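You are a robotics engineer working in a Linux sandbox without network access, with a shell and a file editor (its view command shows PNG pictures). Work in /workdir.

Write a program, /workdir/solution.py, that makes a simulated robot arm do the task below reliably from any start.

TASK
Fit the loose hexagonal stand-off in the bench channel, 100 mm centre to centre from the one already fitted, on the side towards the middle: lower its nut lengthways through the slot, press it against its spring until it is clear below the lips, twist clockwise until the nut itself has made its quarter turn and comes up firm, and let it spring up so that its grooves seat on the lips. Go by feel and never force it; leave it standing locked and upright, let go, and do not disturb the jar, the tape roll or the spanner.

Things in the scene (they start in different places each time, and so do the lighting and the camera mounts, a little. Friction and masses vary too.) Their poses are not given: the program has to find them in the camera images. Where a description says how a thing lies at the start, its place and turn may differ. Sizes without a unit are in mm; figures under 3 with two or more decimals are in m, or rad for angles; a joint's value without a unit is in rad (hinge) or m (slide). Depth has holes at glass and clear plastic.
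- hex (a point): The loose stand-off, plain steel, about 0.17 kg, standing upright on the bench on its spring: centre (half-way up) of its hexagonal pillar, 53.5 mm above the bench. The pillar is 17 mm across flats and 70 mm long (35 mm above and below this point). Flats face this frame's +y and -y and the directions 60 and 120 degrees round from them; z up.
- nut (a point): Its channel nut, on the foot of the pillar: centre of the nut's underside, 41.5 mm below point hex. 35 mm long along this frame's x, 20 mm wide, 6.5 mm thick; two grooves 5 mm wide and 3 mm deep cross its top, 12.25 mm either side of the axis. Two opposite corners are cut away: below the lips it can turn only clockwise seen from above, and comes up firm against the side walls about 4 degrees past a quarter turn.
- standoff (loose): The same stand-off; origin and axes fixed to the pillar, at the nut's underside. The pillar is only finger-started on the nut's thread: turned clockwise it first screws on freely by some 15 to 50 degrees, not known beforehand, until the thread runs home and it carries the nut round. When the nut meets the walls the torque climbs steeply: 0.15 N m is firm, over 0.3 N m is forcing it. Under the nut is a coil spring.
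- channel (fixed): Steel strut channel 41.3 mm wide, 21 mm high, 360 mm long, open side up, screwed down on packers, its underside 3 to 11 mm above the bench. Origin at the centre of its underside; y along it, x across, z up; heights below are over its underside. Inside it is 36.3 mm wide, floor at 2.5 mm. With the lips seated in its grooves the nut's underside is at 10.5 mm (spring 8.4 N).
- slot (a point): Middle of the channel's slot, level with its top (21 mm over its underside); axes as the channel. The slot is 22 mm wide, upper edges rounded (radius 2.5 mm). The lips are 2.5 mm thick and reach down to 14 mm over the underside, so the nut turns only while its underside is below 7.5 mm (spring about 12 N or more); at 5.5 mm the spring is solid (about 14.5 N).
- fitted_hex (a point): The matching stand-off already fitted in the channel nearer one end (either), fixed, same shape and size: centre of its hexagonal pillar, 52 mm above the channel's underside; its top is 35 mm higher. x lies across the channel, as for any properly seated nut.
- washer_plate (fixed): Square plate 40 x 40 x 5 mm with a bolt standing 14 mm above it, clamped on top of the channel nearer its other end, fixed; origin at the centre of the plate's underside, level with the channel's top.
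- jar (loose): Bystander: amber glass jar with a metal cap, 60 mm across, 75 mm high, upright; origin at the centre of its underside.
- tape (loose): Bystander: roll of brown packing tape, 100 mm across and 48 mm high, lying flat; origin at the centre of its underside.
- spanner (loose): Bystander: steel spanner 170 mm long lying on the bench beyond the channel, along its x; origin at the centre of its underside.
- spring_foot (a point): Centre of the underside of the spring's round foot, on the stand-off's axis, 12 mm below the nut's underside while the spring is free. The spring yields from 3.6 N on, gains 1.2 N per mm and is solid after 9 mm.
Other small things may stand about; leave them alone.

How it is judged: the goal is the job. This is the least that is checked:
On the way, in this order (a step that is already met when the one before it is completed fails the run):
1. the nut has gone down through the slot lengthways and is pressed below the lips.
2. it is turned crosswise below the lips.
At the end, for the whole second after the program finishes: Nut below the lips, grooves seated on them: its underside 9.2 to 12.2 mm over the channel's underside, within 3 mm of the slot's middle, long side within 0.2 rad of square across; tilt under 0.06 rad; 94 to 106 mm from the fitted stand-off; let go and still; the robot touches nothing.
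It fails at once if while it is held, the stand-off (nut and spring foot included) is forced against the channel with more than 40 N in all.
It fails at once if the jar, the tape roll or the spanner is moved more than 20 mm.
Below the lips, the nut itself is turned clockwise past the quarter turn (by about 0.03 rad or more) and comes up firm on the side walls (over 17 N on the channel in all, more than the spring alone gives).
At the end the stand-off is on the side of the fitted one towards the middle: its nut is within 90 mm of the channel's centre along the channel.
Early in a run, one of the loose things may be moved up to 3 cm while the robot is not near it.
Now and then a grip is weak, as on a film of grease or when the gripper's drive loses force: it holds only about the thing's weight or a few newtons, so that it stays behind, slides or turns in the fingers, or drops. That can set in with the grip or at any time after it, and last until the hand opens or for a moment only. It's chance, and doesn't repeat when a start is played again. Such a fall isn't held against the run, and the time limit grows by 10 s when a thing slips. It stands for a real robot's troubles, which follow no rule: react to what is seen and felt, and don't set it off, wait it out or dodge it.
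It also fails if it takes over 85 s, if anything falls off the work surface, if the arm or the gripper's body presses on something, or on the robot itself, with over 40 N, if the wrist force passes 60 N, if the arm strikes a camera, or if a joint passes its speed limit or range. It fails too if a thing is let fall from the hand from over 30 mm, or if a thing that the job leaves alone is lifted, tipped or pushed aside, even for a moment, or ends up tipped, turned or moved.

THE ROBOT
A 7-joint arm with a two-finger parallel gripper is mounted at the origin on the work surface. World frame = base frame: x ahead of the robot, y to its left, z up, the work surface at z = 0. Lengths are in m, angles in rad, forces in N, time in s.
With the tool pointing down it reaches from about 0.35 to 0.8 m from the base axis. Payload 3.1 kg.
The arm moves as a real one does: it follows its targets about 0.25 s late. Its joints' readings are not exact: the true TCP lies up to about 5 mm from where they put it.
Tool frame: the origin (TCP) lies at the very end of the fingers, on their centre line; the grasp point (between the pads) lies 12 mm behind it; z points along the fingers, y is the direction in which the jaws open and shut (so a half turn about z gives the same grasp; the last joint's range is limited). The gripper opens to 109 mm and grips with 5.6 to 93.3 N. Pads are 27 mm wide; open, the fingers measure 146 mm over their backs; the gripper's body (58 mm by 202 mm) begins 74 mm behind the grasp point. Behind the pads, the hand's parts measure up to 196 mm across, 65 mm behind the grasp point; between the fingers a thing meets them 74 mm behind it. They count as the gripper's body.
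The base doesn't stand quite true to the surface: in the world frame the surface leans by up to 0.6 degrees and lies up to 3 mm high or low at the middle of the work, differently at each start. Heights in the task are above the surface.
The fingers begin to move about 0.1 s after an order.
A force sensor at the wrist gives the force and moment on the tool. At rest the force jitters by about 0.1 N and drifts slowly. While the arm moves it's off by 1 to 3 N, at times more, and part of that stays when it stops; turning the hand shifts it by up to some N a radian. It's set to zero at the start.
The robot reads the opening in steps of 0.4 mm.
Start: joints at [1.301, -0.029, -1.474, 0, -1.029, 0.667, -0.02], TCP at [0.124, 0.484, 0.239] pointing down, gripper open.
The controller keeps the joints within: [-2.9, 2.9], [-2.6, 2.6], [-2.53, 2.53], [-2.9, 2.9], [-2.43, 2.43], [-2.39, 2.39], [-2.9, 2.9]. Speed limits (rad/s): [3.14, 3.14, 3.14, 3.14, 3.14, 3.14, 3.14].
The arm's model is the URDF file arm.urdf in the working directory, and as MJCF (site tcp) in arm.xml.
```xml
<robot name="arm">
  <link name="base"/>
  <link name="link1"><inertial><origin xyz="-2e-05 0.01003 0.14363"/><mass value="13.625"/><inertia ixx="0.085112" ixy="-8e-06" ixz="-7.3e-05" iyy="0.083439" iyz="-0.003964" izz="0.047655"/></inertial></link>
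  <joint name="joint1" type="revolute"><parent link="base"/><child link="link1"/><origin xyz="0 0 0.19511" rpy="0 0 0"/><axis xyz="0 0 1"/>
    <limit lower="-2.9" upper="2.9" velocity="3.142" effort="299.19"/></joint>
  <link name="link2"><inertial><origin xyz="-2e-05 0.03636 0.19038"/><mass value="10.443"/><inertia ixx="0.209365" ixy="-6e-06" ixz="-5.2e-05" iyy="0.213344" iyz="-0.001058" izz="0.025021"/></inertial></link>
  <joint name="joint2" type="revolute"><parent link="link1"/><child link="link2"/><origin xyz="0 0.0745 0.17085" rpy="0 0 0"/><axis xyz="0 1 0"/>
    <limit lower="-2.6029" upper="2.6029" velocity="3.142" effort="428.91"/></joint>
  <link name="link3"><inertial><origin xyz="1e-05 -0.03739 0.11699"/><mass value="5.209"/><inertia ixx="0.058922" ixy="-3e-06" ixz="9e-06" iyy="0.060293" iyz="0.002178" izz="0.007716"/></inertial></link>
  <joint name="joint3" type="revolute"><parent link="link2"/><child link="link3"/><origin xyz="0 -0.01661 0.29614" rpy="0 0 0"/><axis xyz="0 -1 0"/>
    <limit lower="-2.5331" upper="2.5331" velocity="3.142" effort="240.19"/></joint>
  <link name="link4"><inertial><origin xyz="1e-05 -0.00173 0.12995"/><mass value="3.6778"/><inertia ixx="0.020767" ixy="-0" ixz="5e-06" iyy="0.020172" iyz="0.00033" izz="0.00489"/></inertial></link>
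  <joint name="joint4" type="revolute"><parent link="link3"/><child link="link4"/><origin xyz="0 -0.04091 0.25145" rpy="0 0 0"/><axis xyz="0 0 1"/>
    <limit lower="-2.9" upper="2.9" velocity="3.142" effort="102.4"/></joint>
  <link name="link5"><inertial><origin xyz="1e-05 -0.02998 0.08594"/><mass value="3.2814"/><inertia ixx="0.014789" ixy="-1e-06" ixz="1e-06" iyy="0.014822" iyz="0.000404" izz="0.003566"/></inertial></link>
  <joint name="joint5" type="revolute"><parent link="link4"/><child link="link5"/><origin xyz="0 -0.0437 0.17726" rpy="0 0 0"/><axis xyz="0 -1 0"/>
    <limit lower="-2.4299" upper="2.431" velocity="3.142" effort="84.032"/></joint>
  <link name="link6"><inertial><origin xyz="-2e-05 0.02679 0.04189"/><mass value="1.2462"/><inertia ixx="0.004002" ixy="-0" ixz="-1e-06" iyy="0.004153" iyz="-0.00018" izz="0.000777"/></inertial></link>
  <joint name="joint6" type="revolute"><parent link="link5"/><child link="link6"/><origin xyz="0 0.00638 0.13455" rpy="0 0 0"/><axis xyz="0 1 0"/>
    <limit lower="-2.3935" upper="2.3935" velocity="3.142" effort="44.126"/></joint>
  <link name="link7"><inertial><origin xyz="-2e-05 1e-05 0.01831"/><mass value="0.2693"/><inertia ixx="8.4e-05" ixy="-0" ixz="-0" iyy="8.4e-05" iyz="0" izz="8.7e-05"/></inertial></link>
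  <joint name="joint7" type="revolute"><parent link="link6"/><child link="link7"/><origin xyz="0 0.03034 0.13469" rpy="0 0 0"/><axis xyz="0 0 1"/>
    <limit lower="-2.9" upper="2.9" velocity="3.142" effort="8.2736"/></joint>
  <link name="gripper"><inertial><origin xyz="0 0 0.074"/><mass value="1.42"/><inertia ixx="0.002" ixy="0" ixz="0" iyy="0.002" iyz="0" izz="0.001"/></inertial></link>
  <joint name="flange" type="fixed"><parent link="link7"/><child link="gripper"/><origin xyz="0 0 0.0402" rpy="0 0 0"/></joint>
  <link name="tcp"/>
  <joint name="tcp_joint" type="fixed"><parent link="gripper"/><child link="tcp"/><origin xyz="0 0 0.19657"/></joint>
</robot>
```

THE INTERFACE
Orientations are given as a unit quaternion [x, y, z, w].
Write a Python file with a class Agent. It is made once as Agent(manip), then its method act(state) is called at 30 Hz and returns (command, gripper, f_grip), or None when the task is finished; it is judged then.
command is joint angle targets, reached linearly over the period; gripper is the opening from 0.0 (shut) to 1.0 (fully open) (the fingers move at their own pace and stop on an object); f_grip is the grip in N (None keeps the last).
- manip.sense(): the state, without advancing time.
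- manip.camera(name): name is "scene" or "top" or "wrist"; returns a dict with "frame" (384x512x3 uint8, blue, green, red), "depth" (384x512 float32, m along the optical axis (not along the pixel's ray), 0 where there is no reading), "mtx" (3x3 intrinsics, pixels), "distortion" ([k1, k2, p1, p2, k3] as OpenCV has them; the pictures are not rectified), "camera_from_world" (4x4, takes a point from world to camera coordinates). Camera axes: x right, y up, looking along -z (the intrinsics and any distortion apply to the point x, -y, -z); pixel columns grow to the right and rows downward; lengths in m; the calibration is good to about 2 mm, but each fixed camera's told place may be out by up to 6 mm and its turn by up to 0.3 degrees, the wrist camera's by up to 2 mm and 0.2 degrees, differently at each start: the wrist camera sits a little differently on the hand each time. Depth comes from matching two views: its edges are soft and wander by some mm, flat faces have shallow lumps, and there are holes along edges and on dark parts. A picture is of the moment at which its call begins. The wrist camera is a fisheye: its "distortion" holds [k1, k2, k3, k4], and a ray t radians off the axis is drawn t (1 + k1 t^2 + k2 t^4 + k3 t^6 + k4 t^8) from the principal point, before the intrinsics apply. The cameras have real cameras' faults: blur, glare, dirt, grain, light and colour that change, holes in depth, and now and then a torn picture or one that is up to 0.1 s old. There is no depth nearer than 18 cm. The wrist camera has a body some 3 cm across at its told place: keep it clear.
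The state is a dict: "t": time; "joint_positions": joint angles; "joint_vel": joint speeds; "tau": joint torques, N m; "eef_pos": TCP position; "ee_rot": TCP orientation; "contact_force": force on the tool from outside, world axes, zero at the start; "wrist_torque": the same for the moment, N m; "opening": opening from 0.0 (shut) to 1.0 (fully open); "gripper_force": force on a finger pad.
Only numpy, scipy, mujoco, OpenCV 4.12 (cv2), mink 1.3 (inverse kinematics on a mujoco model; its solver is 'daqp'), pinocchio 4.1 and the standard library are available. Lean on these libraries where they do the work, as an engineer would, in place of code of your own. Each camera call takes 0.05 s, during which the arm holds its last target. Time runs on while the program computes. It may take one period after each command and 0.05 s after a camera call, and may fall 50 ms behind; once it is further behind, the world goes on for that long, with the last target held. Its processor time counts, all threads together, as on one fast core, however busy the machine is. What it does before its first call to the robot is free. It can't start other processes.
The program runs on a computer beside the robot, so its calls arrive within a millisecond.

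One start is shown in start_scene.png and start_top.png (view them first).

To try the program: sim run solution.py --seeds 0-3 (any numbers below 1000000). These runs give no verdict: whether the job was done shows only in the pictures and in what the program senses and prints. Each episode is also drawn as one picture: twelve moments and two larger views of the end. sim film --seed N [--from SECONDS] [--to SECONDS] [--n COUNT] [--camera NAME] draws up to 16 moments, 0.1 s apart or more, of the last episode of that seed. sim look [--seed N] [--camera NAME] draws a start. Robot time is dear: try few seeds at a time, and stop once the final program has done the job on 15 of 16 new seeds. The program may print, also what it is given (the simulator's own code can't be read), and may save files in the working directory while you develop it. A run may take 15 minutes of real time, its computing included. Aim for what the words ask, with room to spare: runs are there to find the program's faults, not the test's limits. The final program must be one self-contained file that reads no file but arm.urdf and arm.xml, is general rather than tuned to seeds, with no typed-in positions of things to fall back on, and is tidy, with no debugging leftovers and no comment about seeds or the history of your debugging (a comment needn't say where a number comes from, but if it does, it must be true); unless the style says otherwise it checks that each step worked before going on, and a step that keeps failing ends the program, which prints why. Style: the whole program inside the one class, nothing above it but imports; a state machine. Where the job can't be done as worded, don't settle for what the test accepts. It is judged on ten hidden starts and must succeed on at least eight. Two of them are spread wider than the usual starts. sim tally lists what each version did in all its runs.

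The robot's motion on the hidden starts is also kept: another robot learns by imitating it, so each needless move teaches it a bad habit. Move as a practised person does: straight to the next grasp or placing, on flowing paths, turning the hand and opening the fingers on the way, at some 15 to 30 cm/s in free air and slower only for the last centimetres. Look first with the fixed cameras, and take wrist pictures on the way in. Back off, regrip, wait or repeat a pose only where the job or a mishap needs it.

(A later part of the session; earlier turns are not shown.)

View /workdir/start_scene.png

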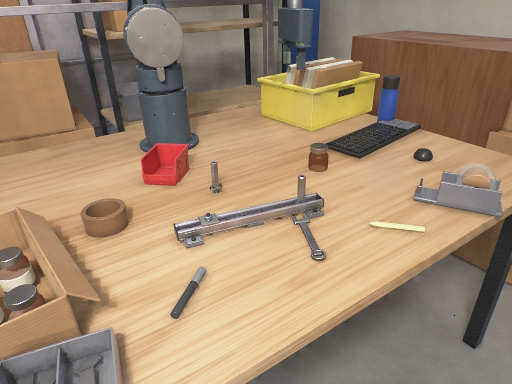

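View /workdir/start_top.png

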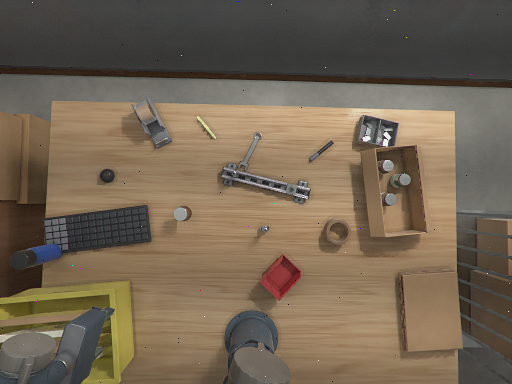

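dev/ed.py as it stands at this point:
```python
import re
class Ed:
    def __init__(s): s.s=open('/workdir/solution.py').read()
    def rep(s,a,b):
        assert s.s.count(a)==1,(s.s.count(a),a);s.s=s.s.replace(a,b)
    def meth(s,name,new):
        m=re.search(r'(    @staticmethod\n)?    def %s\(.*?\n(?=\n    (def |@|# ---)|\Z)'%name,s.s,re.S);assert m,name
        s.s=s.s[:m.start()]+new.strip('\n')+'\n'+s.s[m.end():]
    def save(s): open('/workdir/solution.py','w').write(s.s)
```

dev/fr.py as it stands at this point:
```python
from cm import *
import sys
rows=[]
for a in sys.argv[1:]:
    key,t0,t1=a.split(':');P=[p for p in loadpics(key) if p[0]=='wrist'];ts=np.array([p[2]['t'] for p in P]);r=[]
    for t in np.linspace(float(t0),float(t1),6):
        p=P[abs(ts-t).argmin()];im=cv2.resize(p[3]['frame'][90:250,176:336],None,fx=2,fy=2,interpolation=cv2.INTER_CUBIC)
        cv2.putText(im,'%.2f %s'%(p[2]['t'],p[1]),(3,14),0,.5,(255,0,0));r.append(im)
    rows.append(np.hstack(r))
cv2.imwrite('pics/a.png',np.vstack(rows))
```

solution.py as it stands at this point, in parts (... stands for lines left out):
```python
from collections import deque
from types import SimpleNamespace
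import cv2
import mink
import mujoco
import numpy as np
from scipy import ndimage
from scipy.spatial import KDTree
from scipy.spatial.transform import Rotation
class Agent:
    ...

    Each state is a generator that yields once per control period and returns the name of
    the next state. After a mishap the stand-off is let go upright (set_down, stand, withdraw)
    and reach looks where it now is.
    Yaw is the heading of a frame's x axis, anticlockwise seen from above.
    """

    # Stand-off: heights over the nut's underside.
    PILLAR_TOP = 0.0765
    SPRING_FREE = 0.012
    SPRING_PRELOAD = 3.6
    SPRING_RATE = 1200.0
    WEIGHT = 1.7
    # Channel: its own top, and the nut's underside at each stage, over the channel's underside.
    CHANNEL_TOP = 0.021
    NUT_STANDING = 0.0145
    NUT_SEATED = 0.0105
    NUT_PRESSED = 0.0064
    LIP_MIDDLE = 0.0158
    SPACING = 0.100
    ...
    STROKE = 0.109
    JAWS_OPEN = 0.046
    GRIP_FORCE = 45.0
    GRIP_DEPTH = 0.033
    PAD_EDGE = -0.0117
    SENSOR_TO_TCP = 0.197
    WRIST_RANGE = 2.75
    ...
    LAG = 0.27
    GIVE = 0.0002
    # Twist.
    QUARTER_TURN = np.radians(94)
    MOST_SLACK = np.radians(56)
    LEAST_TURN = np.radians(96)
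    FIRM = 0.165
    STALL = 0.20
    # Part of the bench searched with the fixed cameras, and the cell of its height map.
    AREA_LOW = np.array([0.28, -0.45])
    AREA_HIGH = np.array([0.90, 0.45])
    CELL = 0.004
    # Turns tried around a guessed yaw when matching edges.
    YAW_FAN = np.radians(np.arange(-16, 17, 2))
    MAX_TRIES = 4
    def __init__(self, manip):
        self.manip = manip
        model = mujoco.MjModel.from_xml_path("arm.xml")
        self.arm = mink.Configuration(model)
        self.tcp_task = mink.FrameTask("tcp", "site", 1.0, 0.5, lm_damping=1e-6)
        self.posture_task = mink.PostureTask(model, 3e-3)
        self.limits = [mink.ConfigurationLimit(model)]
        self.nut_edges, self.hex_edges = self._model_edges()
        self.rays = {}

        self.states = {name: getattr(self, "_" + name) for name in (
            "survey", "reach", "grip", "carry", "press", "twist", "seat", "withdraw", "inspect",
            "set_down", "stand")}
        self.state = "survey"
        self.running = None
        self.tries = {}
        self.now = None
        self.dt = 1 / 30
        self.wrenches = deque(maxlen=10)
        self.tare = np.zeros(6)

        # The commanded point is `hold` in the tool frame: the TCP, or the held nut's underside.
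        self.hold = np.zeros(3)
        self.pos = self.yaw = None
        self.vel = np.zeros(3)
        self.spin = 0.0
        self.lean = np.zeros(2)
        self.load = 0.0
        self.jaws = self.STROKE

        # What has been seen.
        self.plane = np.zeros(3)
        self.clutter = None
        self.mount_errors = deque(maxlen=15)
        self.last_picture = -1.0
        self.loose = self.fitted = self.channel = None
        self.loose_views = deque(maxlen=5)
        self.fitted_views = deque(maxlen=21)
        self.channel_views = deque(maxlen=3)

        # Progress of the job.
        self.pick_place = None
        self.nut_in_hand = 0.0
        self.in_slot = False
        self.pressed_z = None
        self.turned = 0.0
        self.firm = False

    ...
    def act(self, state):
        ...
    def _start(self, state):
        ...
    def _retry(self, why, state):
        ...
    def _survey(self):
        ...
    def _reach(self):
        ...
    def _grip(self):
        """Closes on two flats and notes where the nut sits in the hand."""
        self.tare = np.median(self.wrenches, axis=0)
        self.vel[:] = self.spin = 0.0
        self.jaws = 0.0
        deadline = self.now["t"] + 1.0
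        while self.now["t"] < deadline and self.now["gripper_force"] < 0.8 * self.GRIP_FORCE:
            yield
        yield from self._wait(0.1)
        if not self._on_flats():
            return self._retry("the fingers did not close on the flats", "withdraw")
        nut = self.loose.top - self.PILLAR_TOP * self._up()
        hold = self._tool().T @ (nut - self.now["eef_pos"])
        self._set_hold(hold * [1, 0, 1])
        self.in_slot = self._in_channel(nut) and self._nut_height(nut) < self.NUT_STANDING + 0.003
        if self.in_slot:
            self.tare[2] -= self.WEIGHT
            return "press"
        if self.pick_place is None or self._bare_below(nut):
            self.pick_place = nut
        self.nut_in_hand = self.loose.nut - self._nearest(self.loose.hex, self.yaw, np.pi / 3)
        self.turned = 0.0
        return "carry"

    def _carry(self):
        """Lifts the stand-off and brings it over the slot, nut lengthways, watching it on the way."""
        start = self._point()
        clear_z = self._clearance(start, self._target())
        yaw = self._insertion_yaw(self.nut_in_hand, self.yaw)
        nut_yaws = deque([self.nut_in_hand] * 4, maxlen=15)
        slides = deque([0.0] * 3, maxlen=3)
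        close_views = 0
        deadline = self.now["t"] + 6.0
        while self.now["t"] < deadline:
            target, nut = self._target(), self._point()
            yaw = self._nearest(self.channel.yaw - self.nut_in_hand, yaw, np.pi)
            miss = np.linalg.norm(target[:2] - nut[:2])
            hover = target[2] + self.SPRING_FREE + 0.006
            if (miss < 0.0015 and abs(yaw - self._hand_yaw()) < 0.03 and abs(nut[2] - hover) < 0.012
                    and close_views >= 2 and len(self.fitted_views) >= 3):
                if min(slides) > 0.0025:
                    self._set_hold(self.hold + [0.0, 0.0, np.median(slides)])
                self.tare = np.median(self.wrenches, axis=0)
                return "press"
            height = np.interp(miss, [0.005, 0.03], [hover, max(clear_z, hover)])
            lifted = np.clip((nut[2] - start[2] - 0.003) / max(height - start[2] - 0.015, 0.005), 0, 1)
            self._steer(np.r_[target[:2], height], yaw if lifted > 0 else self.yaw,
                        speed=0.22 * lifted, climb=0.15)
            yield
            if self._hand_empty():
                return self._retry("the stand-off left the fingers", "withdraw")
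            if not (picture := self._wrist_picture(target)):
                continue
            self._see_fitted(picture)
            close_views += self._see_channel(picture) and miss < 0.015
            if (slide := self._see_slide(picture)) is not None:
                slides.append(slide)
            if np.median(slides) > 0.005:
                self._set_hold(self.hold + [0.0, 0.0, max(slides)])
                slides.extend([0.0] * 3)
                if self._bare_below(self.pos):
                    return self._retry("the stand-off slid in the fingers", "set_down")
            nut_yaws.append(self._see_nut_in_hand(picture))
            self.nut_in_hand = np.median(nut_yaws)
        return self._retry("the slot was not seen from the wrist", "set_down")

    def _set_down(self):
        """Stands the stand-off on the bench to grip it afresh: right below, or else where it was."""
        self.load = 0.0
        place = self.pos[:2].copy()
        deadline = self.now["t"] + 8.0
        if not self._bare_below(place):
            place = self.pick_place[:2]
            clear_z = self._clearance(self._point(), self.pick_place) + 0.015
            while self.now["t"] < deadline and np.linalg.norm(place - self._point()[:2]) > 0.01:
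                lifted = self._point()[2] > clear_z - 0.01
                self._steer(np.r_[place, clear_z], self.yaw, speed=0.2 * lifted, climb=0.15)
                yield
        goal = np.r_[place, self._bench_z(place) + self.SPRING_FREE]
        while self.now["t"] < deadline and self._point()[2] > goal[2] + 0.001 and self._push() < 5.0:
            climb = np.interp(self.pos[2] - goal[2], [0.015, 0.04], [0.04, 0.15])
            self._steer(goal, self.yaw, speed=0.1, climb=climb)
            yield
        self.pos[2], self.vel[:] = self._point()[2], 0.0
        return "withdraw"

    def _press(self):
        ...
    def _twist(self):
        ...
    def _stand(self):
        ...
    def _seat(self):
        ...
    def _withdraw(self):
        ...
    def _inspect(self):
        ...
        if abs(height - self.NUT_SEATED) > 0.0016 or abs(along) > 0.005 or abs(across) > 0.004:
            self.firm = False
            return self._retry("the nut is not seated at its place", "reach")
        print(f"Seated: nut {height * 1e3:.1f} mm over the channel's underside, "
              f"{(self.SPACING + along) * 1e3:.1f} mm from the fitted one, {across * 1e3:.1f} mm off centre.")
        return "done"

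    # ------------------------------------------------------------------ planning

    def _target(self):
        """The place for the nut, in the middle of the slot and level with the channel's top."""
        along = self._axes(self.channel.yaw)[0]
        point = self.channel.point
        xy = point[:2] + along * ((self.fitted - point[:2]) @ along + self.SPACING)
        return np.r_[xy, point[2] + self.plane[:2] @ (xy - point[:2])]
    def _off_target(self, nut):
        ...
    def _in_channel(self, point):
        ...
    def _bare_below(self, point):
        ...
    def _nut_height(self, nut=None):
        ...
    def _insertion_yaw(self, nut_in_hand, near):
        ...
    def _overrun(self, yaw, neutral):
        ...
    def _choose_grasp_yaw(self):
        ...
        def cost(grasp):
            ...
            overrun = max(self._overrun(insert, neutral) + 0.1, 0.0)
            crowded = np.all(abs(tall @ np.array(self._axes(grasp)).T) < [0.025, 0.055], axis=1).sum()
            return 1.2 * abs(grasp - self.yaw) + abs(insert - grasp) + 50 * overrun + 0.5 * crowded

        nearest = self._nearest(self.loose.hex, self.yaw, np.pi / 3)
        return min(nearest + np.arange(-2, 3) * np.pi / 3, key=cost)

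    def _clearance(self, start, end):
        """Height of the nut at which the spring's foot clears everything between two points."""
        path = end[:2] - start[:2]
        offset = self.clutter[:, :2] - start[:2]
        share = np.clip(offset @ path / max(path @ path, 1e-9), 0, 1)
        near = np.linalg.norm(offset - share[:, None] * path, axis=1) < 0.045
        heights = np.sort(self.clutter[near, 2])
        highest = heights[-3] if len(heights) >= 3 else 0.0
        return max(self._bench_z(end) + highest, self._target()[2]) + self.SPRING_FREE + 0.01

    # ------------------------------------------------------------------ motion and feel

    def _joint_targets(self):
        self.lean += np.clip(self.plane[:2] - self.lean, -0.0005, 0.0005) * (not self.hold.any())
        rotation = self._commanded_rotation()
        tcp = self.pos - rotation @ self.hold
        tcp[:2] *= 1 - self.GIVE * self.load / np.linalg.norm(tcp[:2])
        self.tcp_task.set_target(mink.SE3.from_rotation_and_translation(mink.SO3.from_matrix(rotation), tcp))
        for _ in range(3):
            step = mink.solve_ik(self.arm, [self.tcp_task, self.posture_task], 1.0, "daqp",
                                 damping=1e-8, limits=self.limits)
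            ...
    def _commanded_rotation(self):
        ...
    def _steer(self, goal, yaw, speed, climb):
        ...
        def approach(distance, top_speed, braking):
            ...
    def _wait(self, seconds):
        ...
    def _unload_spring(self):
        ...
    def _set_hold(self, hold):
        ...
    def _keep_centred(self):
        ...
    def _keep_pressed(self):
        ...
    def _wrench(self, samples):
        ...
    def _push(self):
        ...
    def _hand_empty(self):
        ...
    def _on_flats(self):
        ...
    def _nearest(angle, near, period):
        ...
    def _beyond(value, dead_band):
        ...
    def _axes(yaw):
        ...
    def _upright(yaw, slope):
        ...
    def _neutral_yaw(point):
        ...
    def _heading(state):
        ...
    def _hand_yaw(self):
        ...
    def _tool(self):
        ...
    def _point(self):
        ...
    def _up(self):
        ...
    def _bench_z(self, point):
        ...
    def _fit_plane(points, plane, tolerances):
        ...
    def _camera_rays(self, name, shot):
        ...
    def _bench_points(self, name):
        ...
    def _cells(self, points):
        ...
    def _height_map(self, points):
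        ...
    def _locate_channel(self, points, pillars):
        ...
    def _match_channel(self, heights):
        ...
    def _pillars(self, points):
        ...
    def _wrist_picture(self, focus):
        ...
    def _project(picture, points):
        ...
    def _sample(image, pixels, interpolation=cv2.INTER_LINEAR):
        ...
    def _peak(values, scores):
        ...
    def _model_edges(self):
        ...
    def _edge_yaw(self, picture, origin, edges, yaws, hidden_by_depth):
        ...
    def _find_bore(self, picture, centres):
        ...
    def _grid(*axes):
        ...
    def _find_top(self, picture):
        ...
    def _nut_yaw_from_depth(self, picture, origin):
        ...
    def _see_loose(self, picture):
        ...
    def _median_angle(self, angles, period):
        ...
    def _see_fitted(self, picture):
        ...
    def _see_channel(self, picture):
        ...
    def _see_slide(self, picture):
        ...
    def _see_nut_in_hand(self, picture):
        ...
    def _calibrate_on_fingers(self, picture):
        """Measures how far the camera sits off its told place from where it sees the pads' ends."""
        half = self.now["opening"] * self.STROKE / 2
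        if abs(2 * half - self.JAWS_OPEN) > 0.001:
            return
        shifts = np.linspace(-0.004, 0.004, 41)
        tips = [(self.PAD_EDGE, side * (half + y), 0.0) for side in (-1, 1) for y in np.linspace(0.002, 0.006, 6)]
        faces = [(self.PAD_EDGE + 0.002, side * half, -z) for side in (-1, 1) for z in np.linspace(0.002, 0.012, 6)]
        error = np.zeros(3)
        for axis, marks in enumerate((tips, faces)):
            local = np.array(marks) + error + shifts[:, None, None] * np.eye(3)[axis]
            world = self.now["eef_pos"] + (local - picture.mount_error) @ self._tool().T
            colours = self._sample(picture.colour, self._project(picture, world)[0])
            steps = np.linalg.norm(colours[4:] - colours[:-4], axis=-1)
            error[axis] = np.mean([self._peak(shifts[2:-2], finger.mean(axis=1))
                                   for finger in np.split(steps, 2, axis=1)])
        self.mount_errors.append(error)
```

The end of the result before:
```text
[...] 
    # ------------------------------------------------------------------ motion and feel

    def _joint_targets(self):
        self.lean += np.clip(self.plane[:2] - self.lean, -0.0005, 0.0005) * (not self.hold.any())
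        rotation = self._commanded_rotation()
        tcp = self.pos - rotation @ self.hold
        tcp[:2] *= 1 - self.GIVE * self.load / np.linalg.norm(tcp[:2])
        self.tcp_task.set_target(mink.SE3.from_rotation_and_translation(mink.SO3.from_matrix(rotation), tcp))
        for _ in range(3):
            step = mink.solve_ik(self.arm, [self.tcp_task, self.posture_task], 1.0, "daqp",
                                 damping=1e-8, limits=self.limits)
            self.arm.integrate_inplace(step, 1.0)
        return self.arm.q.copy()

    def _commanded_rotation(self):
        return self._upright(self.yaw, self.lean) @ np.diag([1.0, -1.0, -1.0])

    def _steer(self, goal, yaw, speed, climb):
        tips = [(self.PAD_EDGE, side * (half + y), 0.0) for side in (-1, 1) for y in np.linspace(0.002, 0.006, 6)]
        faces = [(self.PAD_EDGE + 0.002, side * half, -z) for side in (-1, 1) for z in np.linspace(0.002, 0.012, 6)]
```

```bash
cd /workdir; cat > dev/e7.py <<'E'
from ed import *
import re
e=Ed()
def cut(name):
    m=re.search(r'    def %s\(.*?\n\n(?=    (def |@|# ---))'%name,e.s,re.S);e.s=e.s[:m.start()]+e.s[m.end():];return m.group(0)
t=cut('_set_down')+cut('_stand')
e.rep("    # ------------------------------------------------------------------ planning\n",t+"    # ------------------------------------------------------------------ planning\n")
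i=e.s.index("    # Stand-off: heights over");j=e.s.index("    # Part of the bench")
e.s=e.s[:i]+'''    # Stand-off.
    PILLAR_TOP = 0.0765             # above the nut's underside
    SPRING_FREE = 0.012             # below it
    SPRING_PRELOAD = 3.6
    SPRING_RATE = 1200.0
    WEIGHT = 1.7
    # Channel: its top, and the nut's underside at each stage, over the channel's underside.
    CHANNEL_TOP = 0.021
    NUT_STANDING = 0.0145
    NUT_SEATED = 0.0105
    NUT_PRESSED = 0.0064
    LIP_MIDDLE = 0.0158             # either side of the slot's middle
    SPACING = 0.100
    # Hand and arm.
    STROKE = 0.109
    JAWS_OPEN = 0.046
    GRIP_FORCE = 45.0
    GRIP_DEPTH = 0.033              # fingertips below the pillar's top
    PAD_EDGE = -0.0117              # tool x of the pads' ends on the camera's side
    SENSOR_TO_TCP = 0.197
    WRIST_RANGE = 2.75              # of the last joint, less a margin
    LAG = 0.27                      # how late the arm follows its targets
    GIVE = 0.0002                   # how far it gives outwards per newton pushed down
    # Twist.
    QUARTER_TURN = np.radians(94)   # of the nut, up to the walls
    MOST_SLACK = np.radians(56)     # of the thread, with a margin
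    LEAST_TURN = np.radians(96)     # of the hand, before the walls need be felt for
    FIRM = 0.165                    # least torque at which a stalled turn counts as firm
    STALL = 0.20                    # torque at which the hand stops turning
'''+e.s[j:]
e.rep("        self.lean = np.zeros(2)\n        self.load = 0.0\n","        self.lean = np.zeros(2)     # bench slope that the hand stands square to\n        self.load = 0.0             # downward push whose GIVE is made up for\n")
e.meth('_clearance','''
    def _clearance(self, start, end):
        """Height of the nut at which the spring's foot clears everything between two points."""
        def on_path(places):
            path, offset = end[:2] - start[:2], places - start[:2]
            share = np.clip(offset @ path / max(path @ path, 1e-9), 0, 1)
            return np.linalg.norm(offset - share[..., None] * path, axis=-1) < 0.045

        highest = self._target()[2]
        if on_path(self.fitted):
            highest += self.NUT_SEATED + self.PILLAR_TOP - self.CHANNEL_TOP
        heights = np.sort(self.clutter[on_path(self.clutter[:, :2]), 2])
        if len(heights) >= 3:
            highest = max(highest, self._bench_z(end) + heights[-3])
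        return highest + self.SPRING_FREE + 0.01
''')
e.rep('''        tips = [(self.PAD_EDGE, side * (half + y), 0.0) for side in (-1, 1) for y in np.linspace(0.002, 0.006, 6)]
        faces = [(self.PAD_EDGE + 0.002, side * half, -z) for side in (-1, 1) for z in np.linspace(0.002, 0.012, 6)]
''','''        tips = [(self.PAD_EDGE, side * (half + y), 0.0)
                for side in (-1, 1) for y in np.linspace(0.002, 0.006, 6)]
        faces = [(self.PAD_EDGE + 0.002, side * half, -z)
                 for side in (-1, 1) for z in np.linspace(0.002, 0.012, 6)]
''')
e.rep('''        self.tare = np.median(self.wrenches, axis=0)
        self.vel[:] = self.spin = 0.0
        self.jaws = 0.0''','''        self.tare = np.median(self.wrenches, axis=0)
        self.vel[:] = self.spin = 0.0
        self.jaws = 0.0''')
e.rep("        self._set_hold(hold * [1, 0, 1])\n","        self._set_hold(hold * [1, 0, 1])  # The jaws have centred it along y.\n")
e.save()
E
cd dev; python e7.py; cd ..; sed -n '/motion and feel/,$p' solution.py | sed -n 1,110p; sim run solution.py --seeds 100-107
```

```text
    # ------------------------------------------------------------------ motion and feel

    def _joint_targets(self):
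        self.lean += np.clip(self.plane[:2] - self.lean, -0.0005, 0.0005) * (not self.hold.any())
        rotation = self._commanded_rotation()
        tcp = self.pos - rotation @ self.hold
        tcp[:2] *= 1 - self.GIVE * self.load / np.linalg.norm(tcp[:2])
        self.tcp_task.set_target(mink.SE3.from_rotation_and_translation(mink.SO3.from_matrix(rotation), tcp))
        for _ in range(3):
            step = mink.solve_ik(self.arm, [self.tcp_task, self.posture_task], 1.0, "daqp",
                                 damping=1e-8, limits=self.limits)
            self.arm.integrate_inplace(step, 1.0)
        return self.arm.q.copy()

    def _commanded_rotation(self):
        return self._upright(self.yaw, self.lean) @ np.diag([1.0, -1.0, -1.0])

    def _steer(self, goal, yaw, speed, climb):
        """Moves the command one period towards a goal, with bounded speed and acceleration."""
        def approach(distance, top_speed, braking):
            ease = braking / 7.0
            return min(top_speed, np.sqrt(2 * braking * distance + ease ** 2) - ease)

        error, turn = goal - self.pos, yaw - self.yaw
        gap = np.linalg.norm(error[:2])
        wanted = np.r_[error[:2] / max(gap, 1e-9) * approach(gap, speed, 0.5),
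                       np.sign(error[2]) * approach(abs(error[2]), climb, 0.6)]
        change = wanted - self.vel
        self.vel += change * min(1.0, 0.9 * self.dt / max(np.linalg.norm(change), 1e-9))
        self.spin += np.clip(np.sign(turn) * approach(abs(turn), 1.7, 4.0) - self.spin,
                             -6.0 * self.dt, 6.0 * self.dt)
        self.pos = self.pos + self.vel * self.dt
        self.yaw += self.spin * self.dt

    def _wait(self, seconds):
        end = self.now["t"] + seconds
        while self.now["t"] < end:
            yield

    def _unload_spring(self):
        """Rises until the hand no longer holds the spring down, so that letting go is gentle."""
        limit = self._point()[2] + 0.014
        while self._push() > 3.0 and self.pos[2] < limit:
            self.pos[2] += np.clip(0.001 * self._push(), 0.004, 0.011) * self.dt
            if self._in_channel(self.pos):
                self._keep_centred()
            yield

    def _set_hold(self, hold):
        self.pos = self.pos + self._commanded_rotation() @ (hold - self.hold)
        self.hold = hold

    def _keep_centred(self):
        """Holds the nut's place along the channel and yields to side force across it."""
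        along, across = self._axes(self.channel.yaw)
        wrench = self._wrench(2)
        self.load += 0.3 * (np.clip(wrench[2], 0.0, 14.0) - self.load)
        # Side force is read from the wrist moment, which drifts less than the force does.
        side = np.array([-wrench[4], wrench[3]]) @ across / (self.SENSOR_TO_TCP + self.hold[2])
        self.pos[:2] += across * np.clip(0.0012 * self._beyond(side, 0.4), -0.005, 0.005) * self.dt
        astray = self._beyond(self._off_target(self._point())[0], 0.0006)
        self.pos[:2] -= along * np.clip(astray, -0.006, 0.006) * self.dt

    def _keep_pressed(self):
        """Holds the nut's depth, and eases off if the spring feels solid."""
        error = self.pressed_z - self._point()[2]
        solid = max(self._wrench(4)[2] - 15.0, 0.0) if error > -0.0005 else 0.0
        self.pos[2] += (1.5 * self._beyond(error, 0.0002) + 0.0005 * solid) * self.dt

    def _wrench(self, samples):
        return np.mean(list(self.wrenches)[-samples:], axis=0) - self.tare

    def _push(self):
        return self._wrench(2)[2]

    def _hand_empty(self):
        return self.now["opening"] * self.STROKE < 0.012

    def _on_flats(self):
        return 0.0152 < self.now["opening"] * self.STROKE < 0.0176

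    # ------------------------------------------------------------------ geometry

    @staticmethod
    def _nearest(angle, near, period):
        return near + (angle - near + period / 2) % period - period / 2

    @staticmethod
    def _beyond(value, dead_band):
        return value - np.clip(value, -dead_band, dead_band)

    @staticmethod
    def _axes(yaw):
        return np.array([np.cos(yaw), np.sin(yaw)]), np.array([-np.sin(yaw), np.cos(yaw)])

    @staticmethod
    def _upright(yaw, slope):
        """Rotation of a frame (or frames) standing on a bench of the given slope."""
        lean = Rotation.from_rotvec([slope[1], -slope[0], 0.0])
        return (lean * Rotation.from_euler("z", yaw)).as_matrix()

    @staticmethod
    def _neutral_yaw(point):
        """The hand's yaw over `point` with the last joint in mid-range."""
        return np.arctan2(point[1], point[0]) + np.pi

    @staticmethod
    def _heading(state):
        x_axis = Rotation.from_quat(state["ee_rot"]).apply([1.0, 0.0, 0.0])
        return np.arctan2(x_axis[1], x_axis[0])
seed 100: ran (18.68 s, 0.12 s of it while the program computed)
  peaks (forces smoothed over 0.04 s; joint_speed as a share of its limit): {'wrist_N': 12.72, 'joint_speed': 0.41}
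  printed:
    Seated: nut 10.5 mm over the channel's underside, 100.0 mm from the fitted one, -0.9 mm off centre.
seed 101: ran (17.58 s, 0.12 s of it while the program computed)
  peaks (forces smoothed over 0.04 s; joint_speed as a share of its limit): {'wrist_N': 12.23, 'joint_speed': 0.41}
  printed:
    Seated: nut 10.4 mm over the channel's underside, 100.2 mm from the fitted one, -0.3 mm off centre.
seed 102: ran (19.63 s, 0.12 s of it while the program computed)
  peaks (forces smoothed over 0.04 s; joint_speed as a share of its limit): {'wrist_N': 12.6, 'joint_speed': 0.54}
  printed:
    Seated: nut 10.6 mm over the channel's underside, 100.1 mm from the fitted one, -0.4 mm off centre.
seed 103: ran (20.08 s, 0.12 s of it while the program computed)
  peaks (forces smoothed over 0.04 s; joint_speed as a share of its limit): {'wrist_N': 13.68, 'joint_speed': 0.52}
  printed:
    Seated: nut 10.6 mm over the channel's underside, 100.0 mm from the fitted one, -0.8 mm off centre.
seed 104: ran (17.8 s, 0.12 s of it while the program computed)
  peaks (forces smoothed over 0.04 s; joint_speed as a share of its limit): {'wrist_N': 12.2, 'joint_speed': 0.57}
  printed:
    Seated: nut 10.4 mm over the channel's underside, 99.6 mm from the fitted one, 1.2 mm off centre.
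seed 105: ran (19.22 s, 0.14 s of it while the program computed)
  peaks (forces smoothed over 0.04 s; joint_speed as a share of its limit): {'wrist_N': 12.21, 'joint_speed': 0.53}
  printed:
    Seated: nut 10.8 mm over the channel's underside, 99.9 mm from the fitted one, 0.3 mm off centre.
seed 106: ran (18.24 s, 0.14 s of it while the program computed)
  peaks (forces smoothed over 0.04 s; joint_speed as a share of its limit): {'wrist_N': 12.05, 'joint_speed': 0.61}
  printed:
    Seated: nut 10.6 mm over the channel's underside, 100.1 mm from the fitted one, 0.8 mm off centre.
seed 107: ran (21.97 s, 0.13 s of it while the program computed)
  peaks (forces smoothed over 0.04 s; joint_speed as a share of its limit): {'wrist_N': 12.47, 'joint_speed': 0.57}
  printed:
    Seated: nut 10.5 mm over the channel's underside, 100.1 mm from the fitted one, 0.1 mm off centre.
seed 100 drawn, picture: /workdir/pics/film_61_100.png
seed 101 drawn, picture: /workdir/pics/film_61_101.png
seed 102 drawn, picture: /workdir/pics/film_61_102.png
seed 103 drawn, picture: /workdir/pics/film_61_103.png
seed 104 drawn, picture: /workdir/pics/film_61_104.png
seed 105 drawn, picture: /workdir/pics/film_61_105.png
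seed 106 drawn, picture: /workdir/pics/film_61_106.png
seed 107 drawn, picture: /workdir/pics/film_61_107.png
8 run
```

View /workdir/pics/film_61_107.png

```bash
cd /workdir; sim run solution.py --seeds 108-115 | grep -v "printed:"
```

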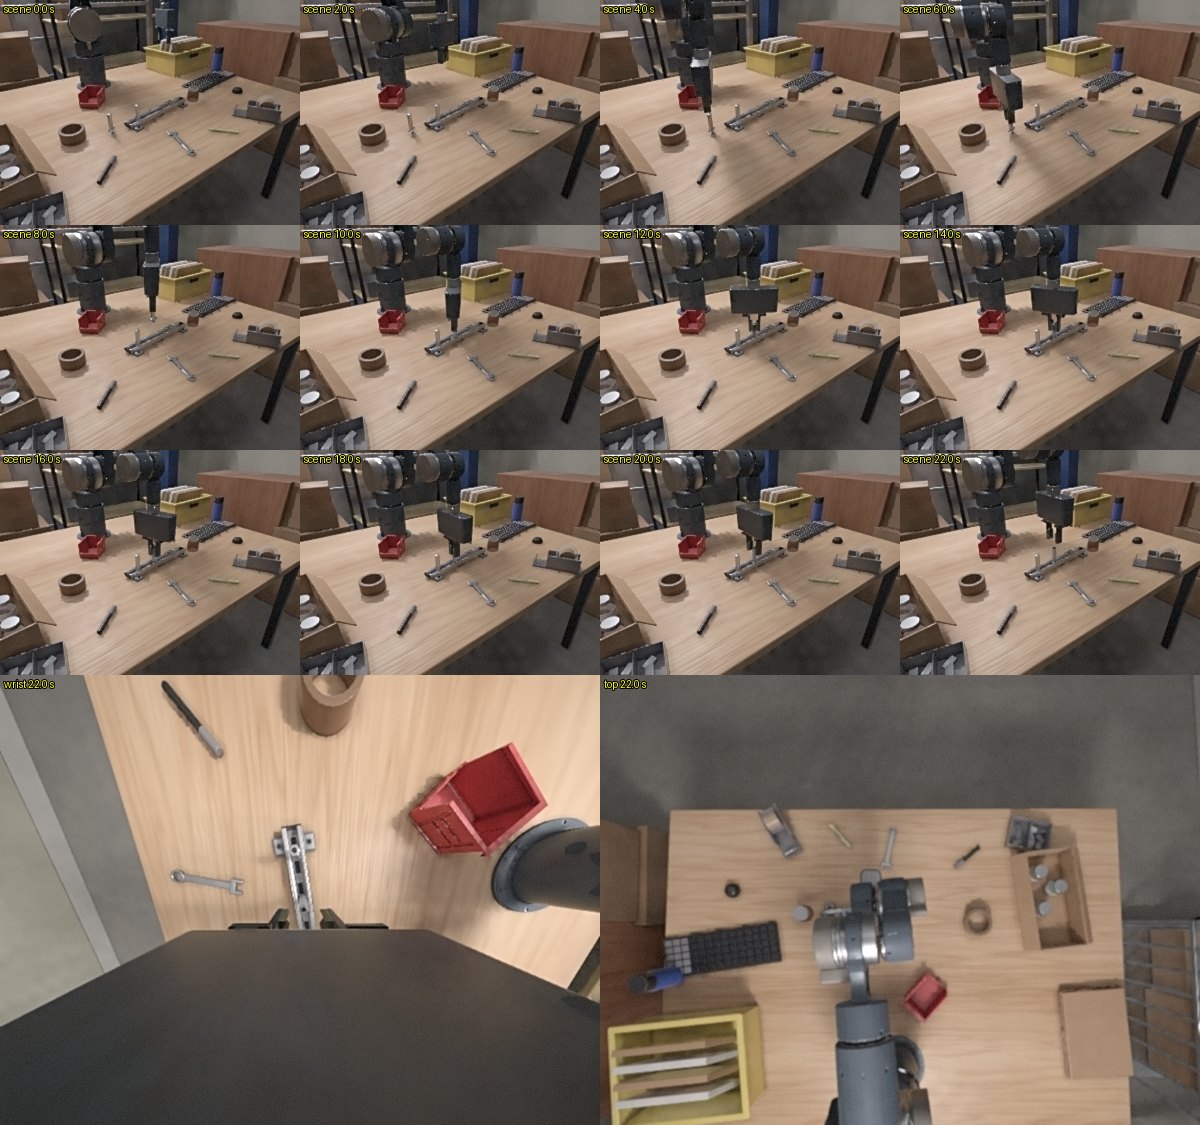

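```text
seed 108: ran (17.8 s, 0.12 s of it while the program computed)
  peaks (forces smoothed over 0.04 s; joint_speed as a share of its limit): {'wrist_N': 12.35, 'joint_speed': 0.55}
    Seated: nut 10.2 mm over the channel's underside, 100.3 mm from the fitted one, -0.8 mm off centre.
seed 109: ran (15.9 s, 0.12 s of it while the program computed)
  peaks (forces smoothed over 0.04 s; joint_speed as a share of its limit): {'wrist_N': 11.93, 'joint_speed': 0.41}
    Seated: nut 10.3 mm over the channel's underside, 100.1 mm from the fitted one, -0.1 mm off centre.
seed 110: ran (19.68 s, 0.12 s of it while the program computed)
  peaks (forces smoothed over 0.04 s; joint_speed as a share of its limit): {'wrist_N': 11.68, 'joint_speed': 0.45}
    Seated: nut 10.4 mm over the channel's underside, 99.5 mm from the fitted one, 0.9 mm off centre.
seed 111: ran (19.94 s, 0.12 s of it while the program computed)
  peaks (forces smoothed over 0.04 s; joint_speed as a share of its limit): {'wrist_N': 12.51, 'joint_speed': 0.45}
    Seated: nut 10.3 mm over the channel's underside, 99.8 mm from the fitted one, -0.9 mm off centre.
seed 112: ran (19.07 s, 0.12 s of it while the program computed)
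  peaks (forces smoothed over 0.04 s; joint_speed as a share of its limit): {'wrist_N': 12.34, 'joint_speed': 0.6}
    Seated: nut 9.9 mm over the channel's underside, 99.7 mm from the fitted one, 0.8 mm off centre.
seed 113: ran (18.17 s, 0.14 s of it while the program computed)
  peaks (forces smoothed over 0.04 s; joint_speed as a share of its limit): {'wrist_N': 12.21, 'joint_speed': 0.41}
    Seated: nut 11.0 mm over the channel's underside, 100.1 mm from the fitted one, -0.3 mm off centre.
seed 114: ran (19.82 s, 0.13 s of it while the program computed)
  peaks (forces smoothed over 0.04 s; joint_speed as a share of its limit): {'wrist_N': 12.91, 'joint_speed': 0.41}
    Seated: nut 10.1 mm over the channel's underside, 99.6 mm from the fitted one, -0.1 mm off centre.
seed 115: ran (18.98 s, 0.13 s of it while the program computed)
  peaks (forces smoothed over 0.04 s; joint_speed as a share of its limit): {'wrist_N': 12.38, 'joint_speed': 0.41}
    Seated: nut 10.3 mm over the channel's underside, 99.8 mm from the fitted one, -0.5 mm off centre.
seed 108 drawn, picture: /workdir/pics/film_69_108.png
seed 109 drawn, picture: /workdir/pics/film_69_109.png
seed 110 drawn, picture: /workdir/pics/film_69_110.png
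seed 111 drawn, picture: /workdir/pics/film_69_111.png
seed 112 drawn, picture: /workdir/pics/film_69_112.png
seed 113 drawn, picture: /workdir/pics/film_69_113.png
seed 114 drawn, picture: /workdir/pics/film_69_114.png
seed 115 drawn, picture: /workdir/pics/film_69_115.png
8 run
```

```bash
cd /workdir; python - <<'E'
import cv2,glob,numpy as np
T=[]
for s in range(100,116):
    im=cv2.imread(glob.glob('pics/film_*_%d.png'%s)[0]);a=im[65:195,40:270];b=im[515:645,940:1170]
    t=np.hstack([a,b]).copy();cv2.putText(t,str(s),(2,125),0,.5,(0,255,255));T.append(t)
cv2.imwrite('pics/a.png',cv2.resize(np.vstack([np.hstack(T[i:i+2]) for i in range(0,16,2)]),None,fx=1.9,fy=1.9,interpolation=cv2.INTER_CUBIC))
E
sim tally | tail -20; grep -n "dbg\|seed\|open(" solution.py; wc -l solution.py; rm -rf data
```

View /workdir/pics/a.png

```text
version 1, dev/grab.py: 6 runs, on seeds 0-5; peak wrist force 1 N, highest fall 0 mm, largest shift of a thing to be left alone 0 mm
version 2, dev/app.py: 4 runs, on seeds 0-3; peak wrist force 3 N, highest fall 0 mm, largest shift of a thing to be left alone 0 mm
version 3, dev/grip.py: 2 runs, on seeds 2-3; peak wrist force 30 N, highest fall 0 mm, largest shift of a thing to be left alone 0 mm
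version 4, dev/logged.py: 4 runs, on seeds 0-3; peak wrist force 14 N, highest fall 0 mm, largest shift of a thing to be left alone 0 mm
version 5, dev/logged.py: 1 runs, on seeds 2; peak wrist force 2 N, highest fall 0 mm, largest shift of a thing to be left alone 0 mm
version 6, dev/logged.py: 8 runs, on seeds 2-9; peak wrist force 21 N, highest fall 0 mm, largest shift of a thing to be left alone 0 mm
version 7, dev/logged.py: 8 runs, on seeds 3-6,10-13; peak wrist force 13 N, highest fall 0 mm, largest shift of a thing to be left alone 0 mm
version 8, dev/logged.py: 8 runs, on seeds 3-6,10-13; peak wrist force 15 N, highest fall 25 mm, largest shift of a thing to be left alone 0 mm
version 9, dev/logged.py: 8 runs, on seeds 3-6,10-13; peak wrist force 15 N, highest fall 14 mm, largest shift of a thing to be left alone 0 mm
version 10, dev/logged.py: 4 runs, on seeds 10-13; peak wrist force 22 N, highest fall 13 mm, largest shift of a thing to be left alone 0 mm
version 11, solution.py as it stands: 16 runs, on seeds 100-115; peak wrist force 14 N, highest fall 0 mm, largest shift of a thing to be left alone 0 mm
955 solution.py
```

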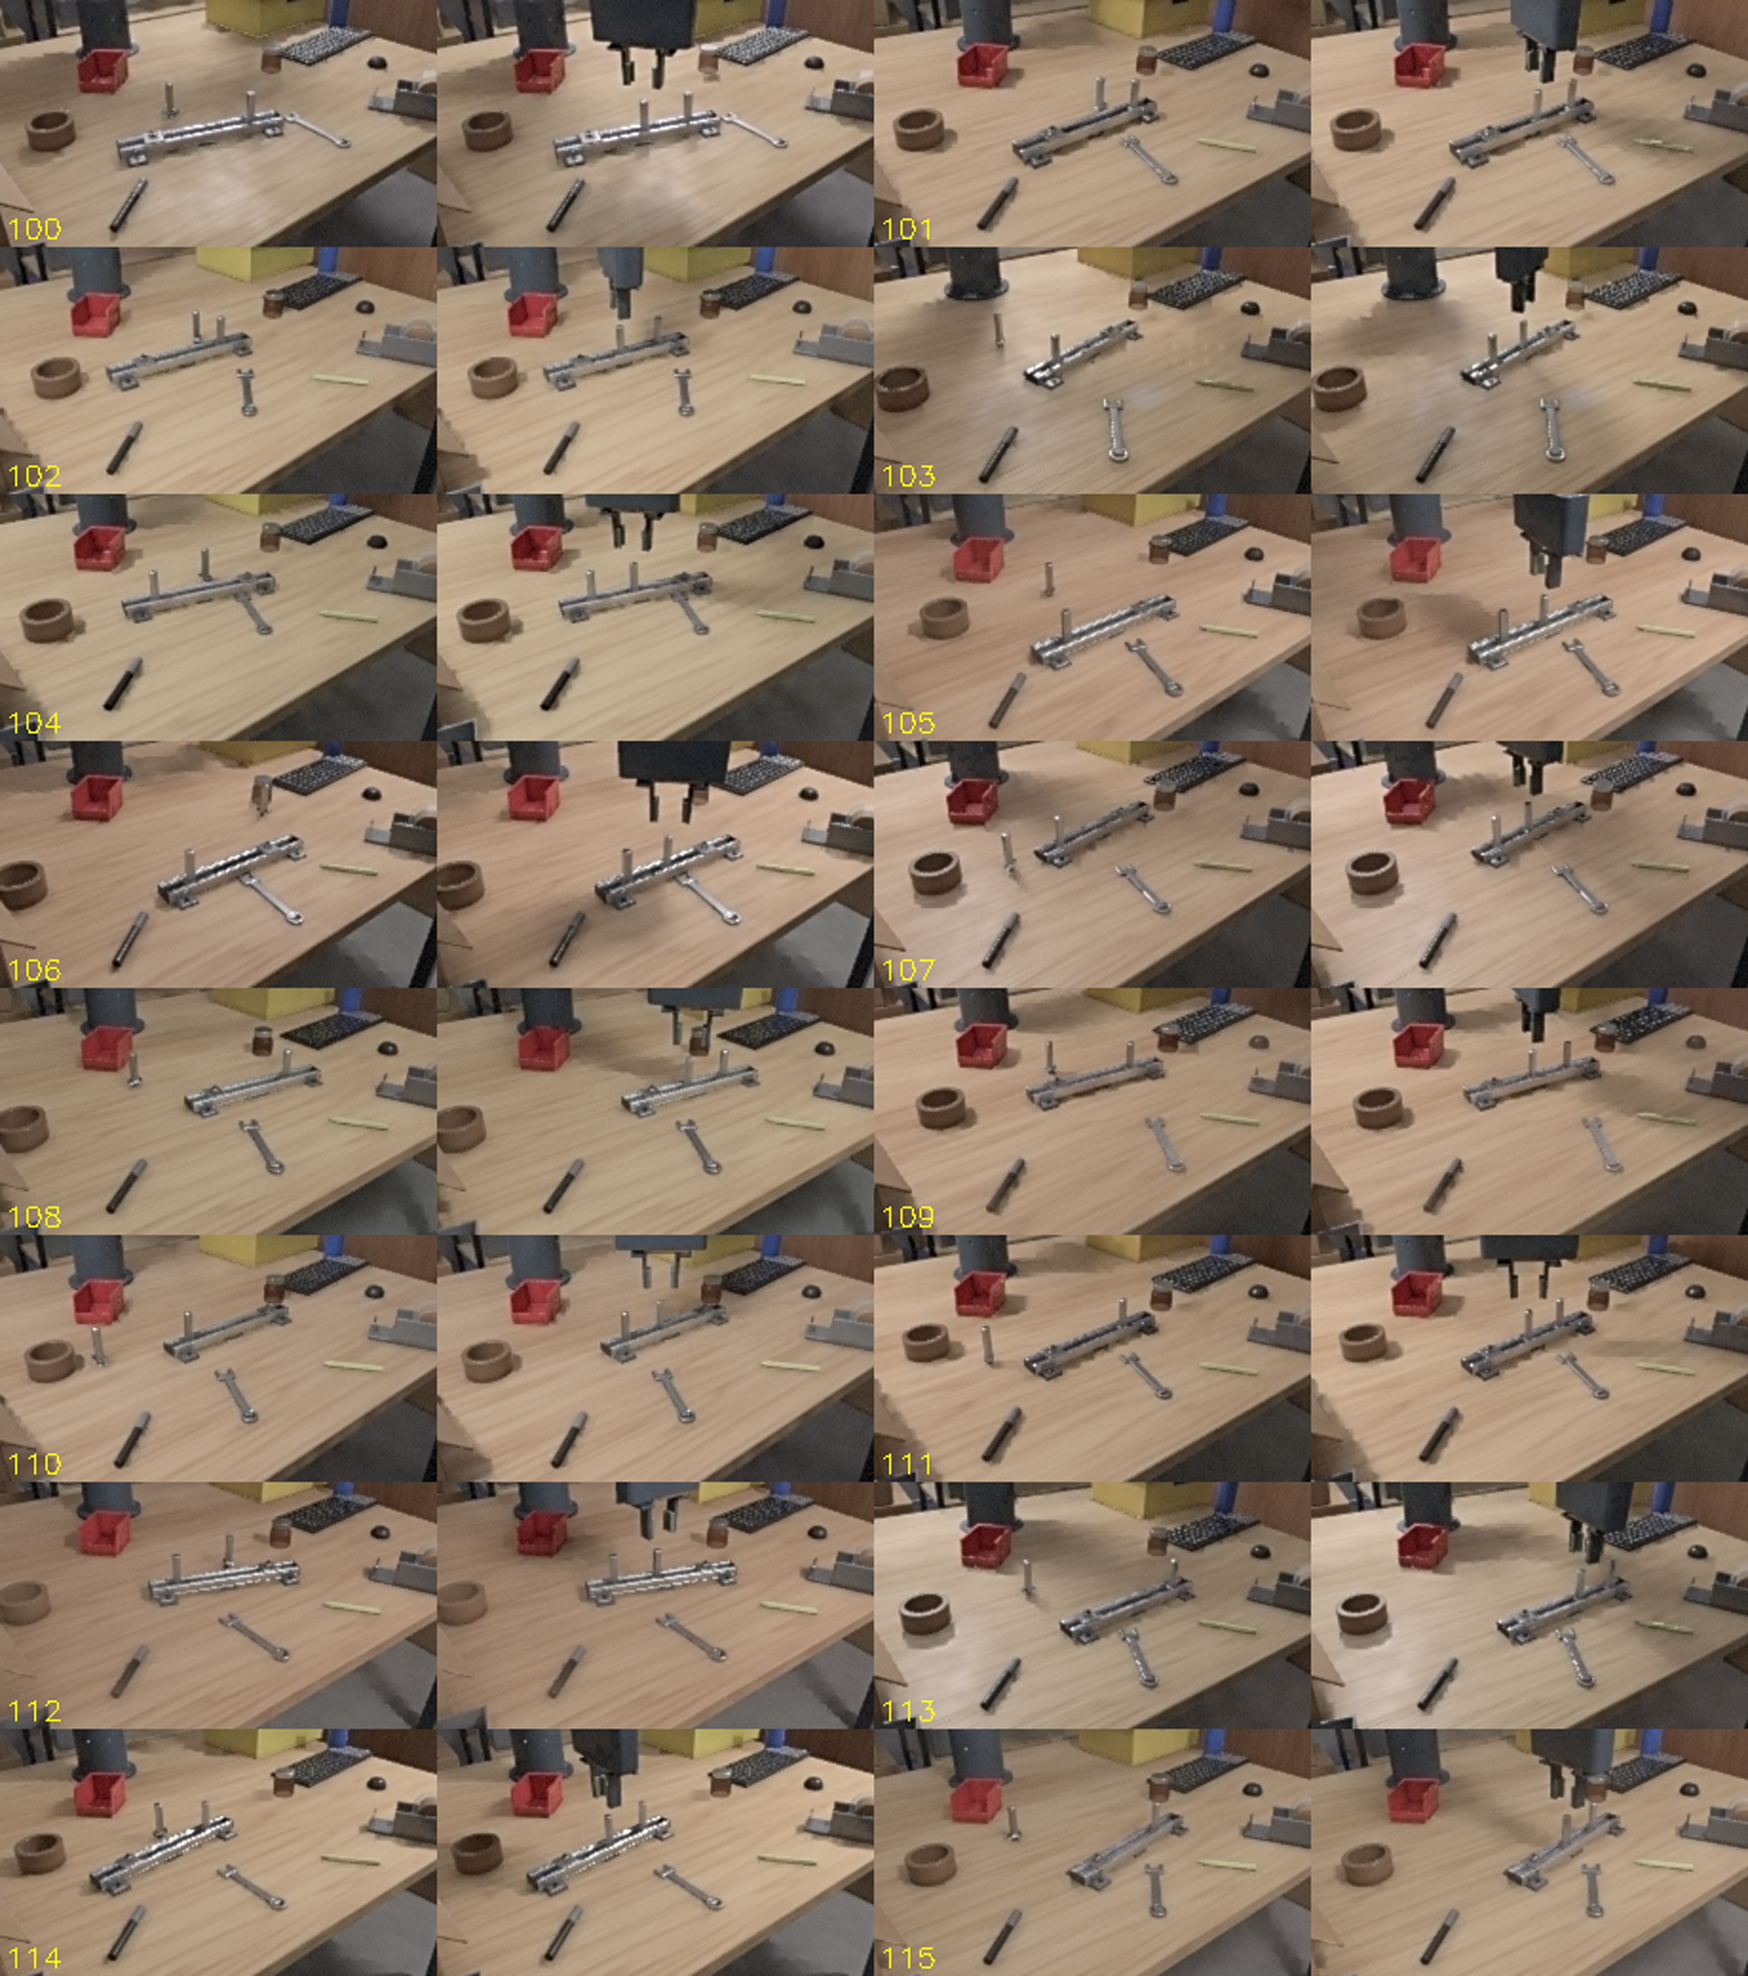

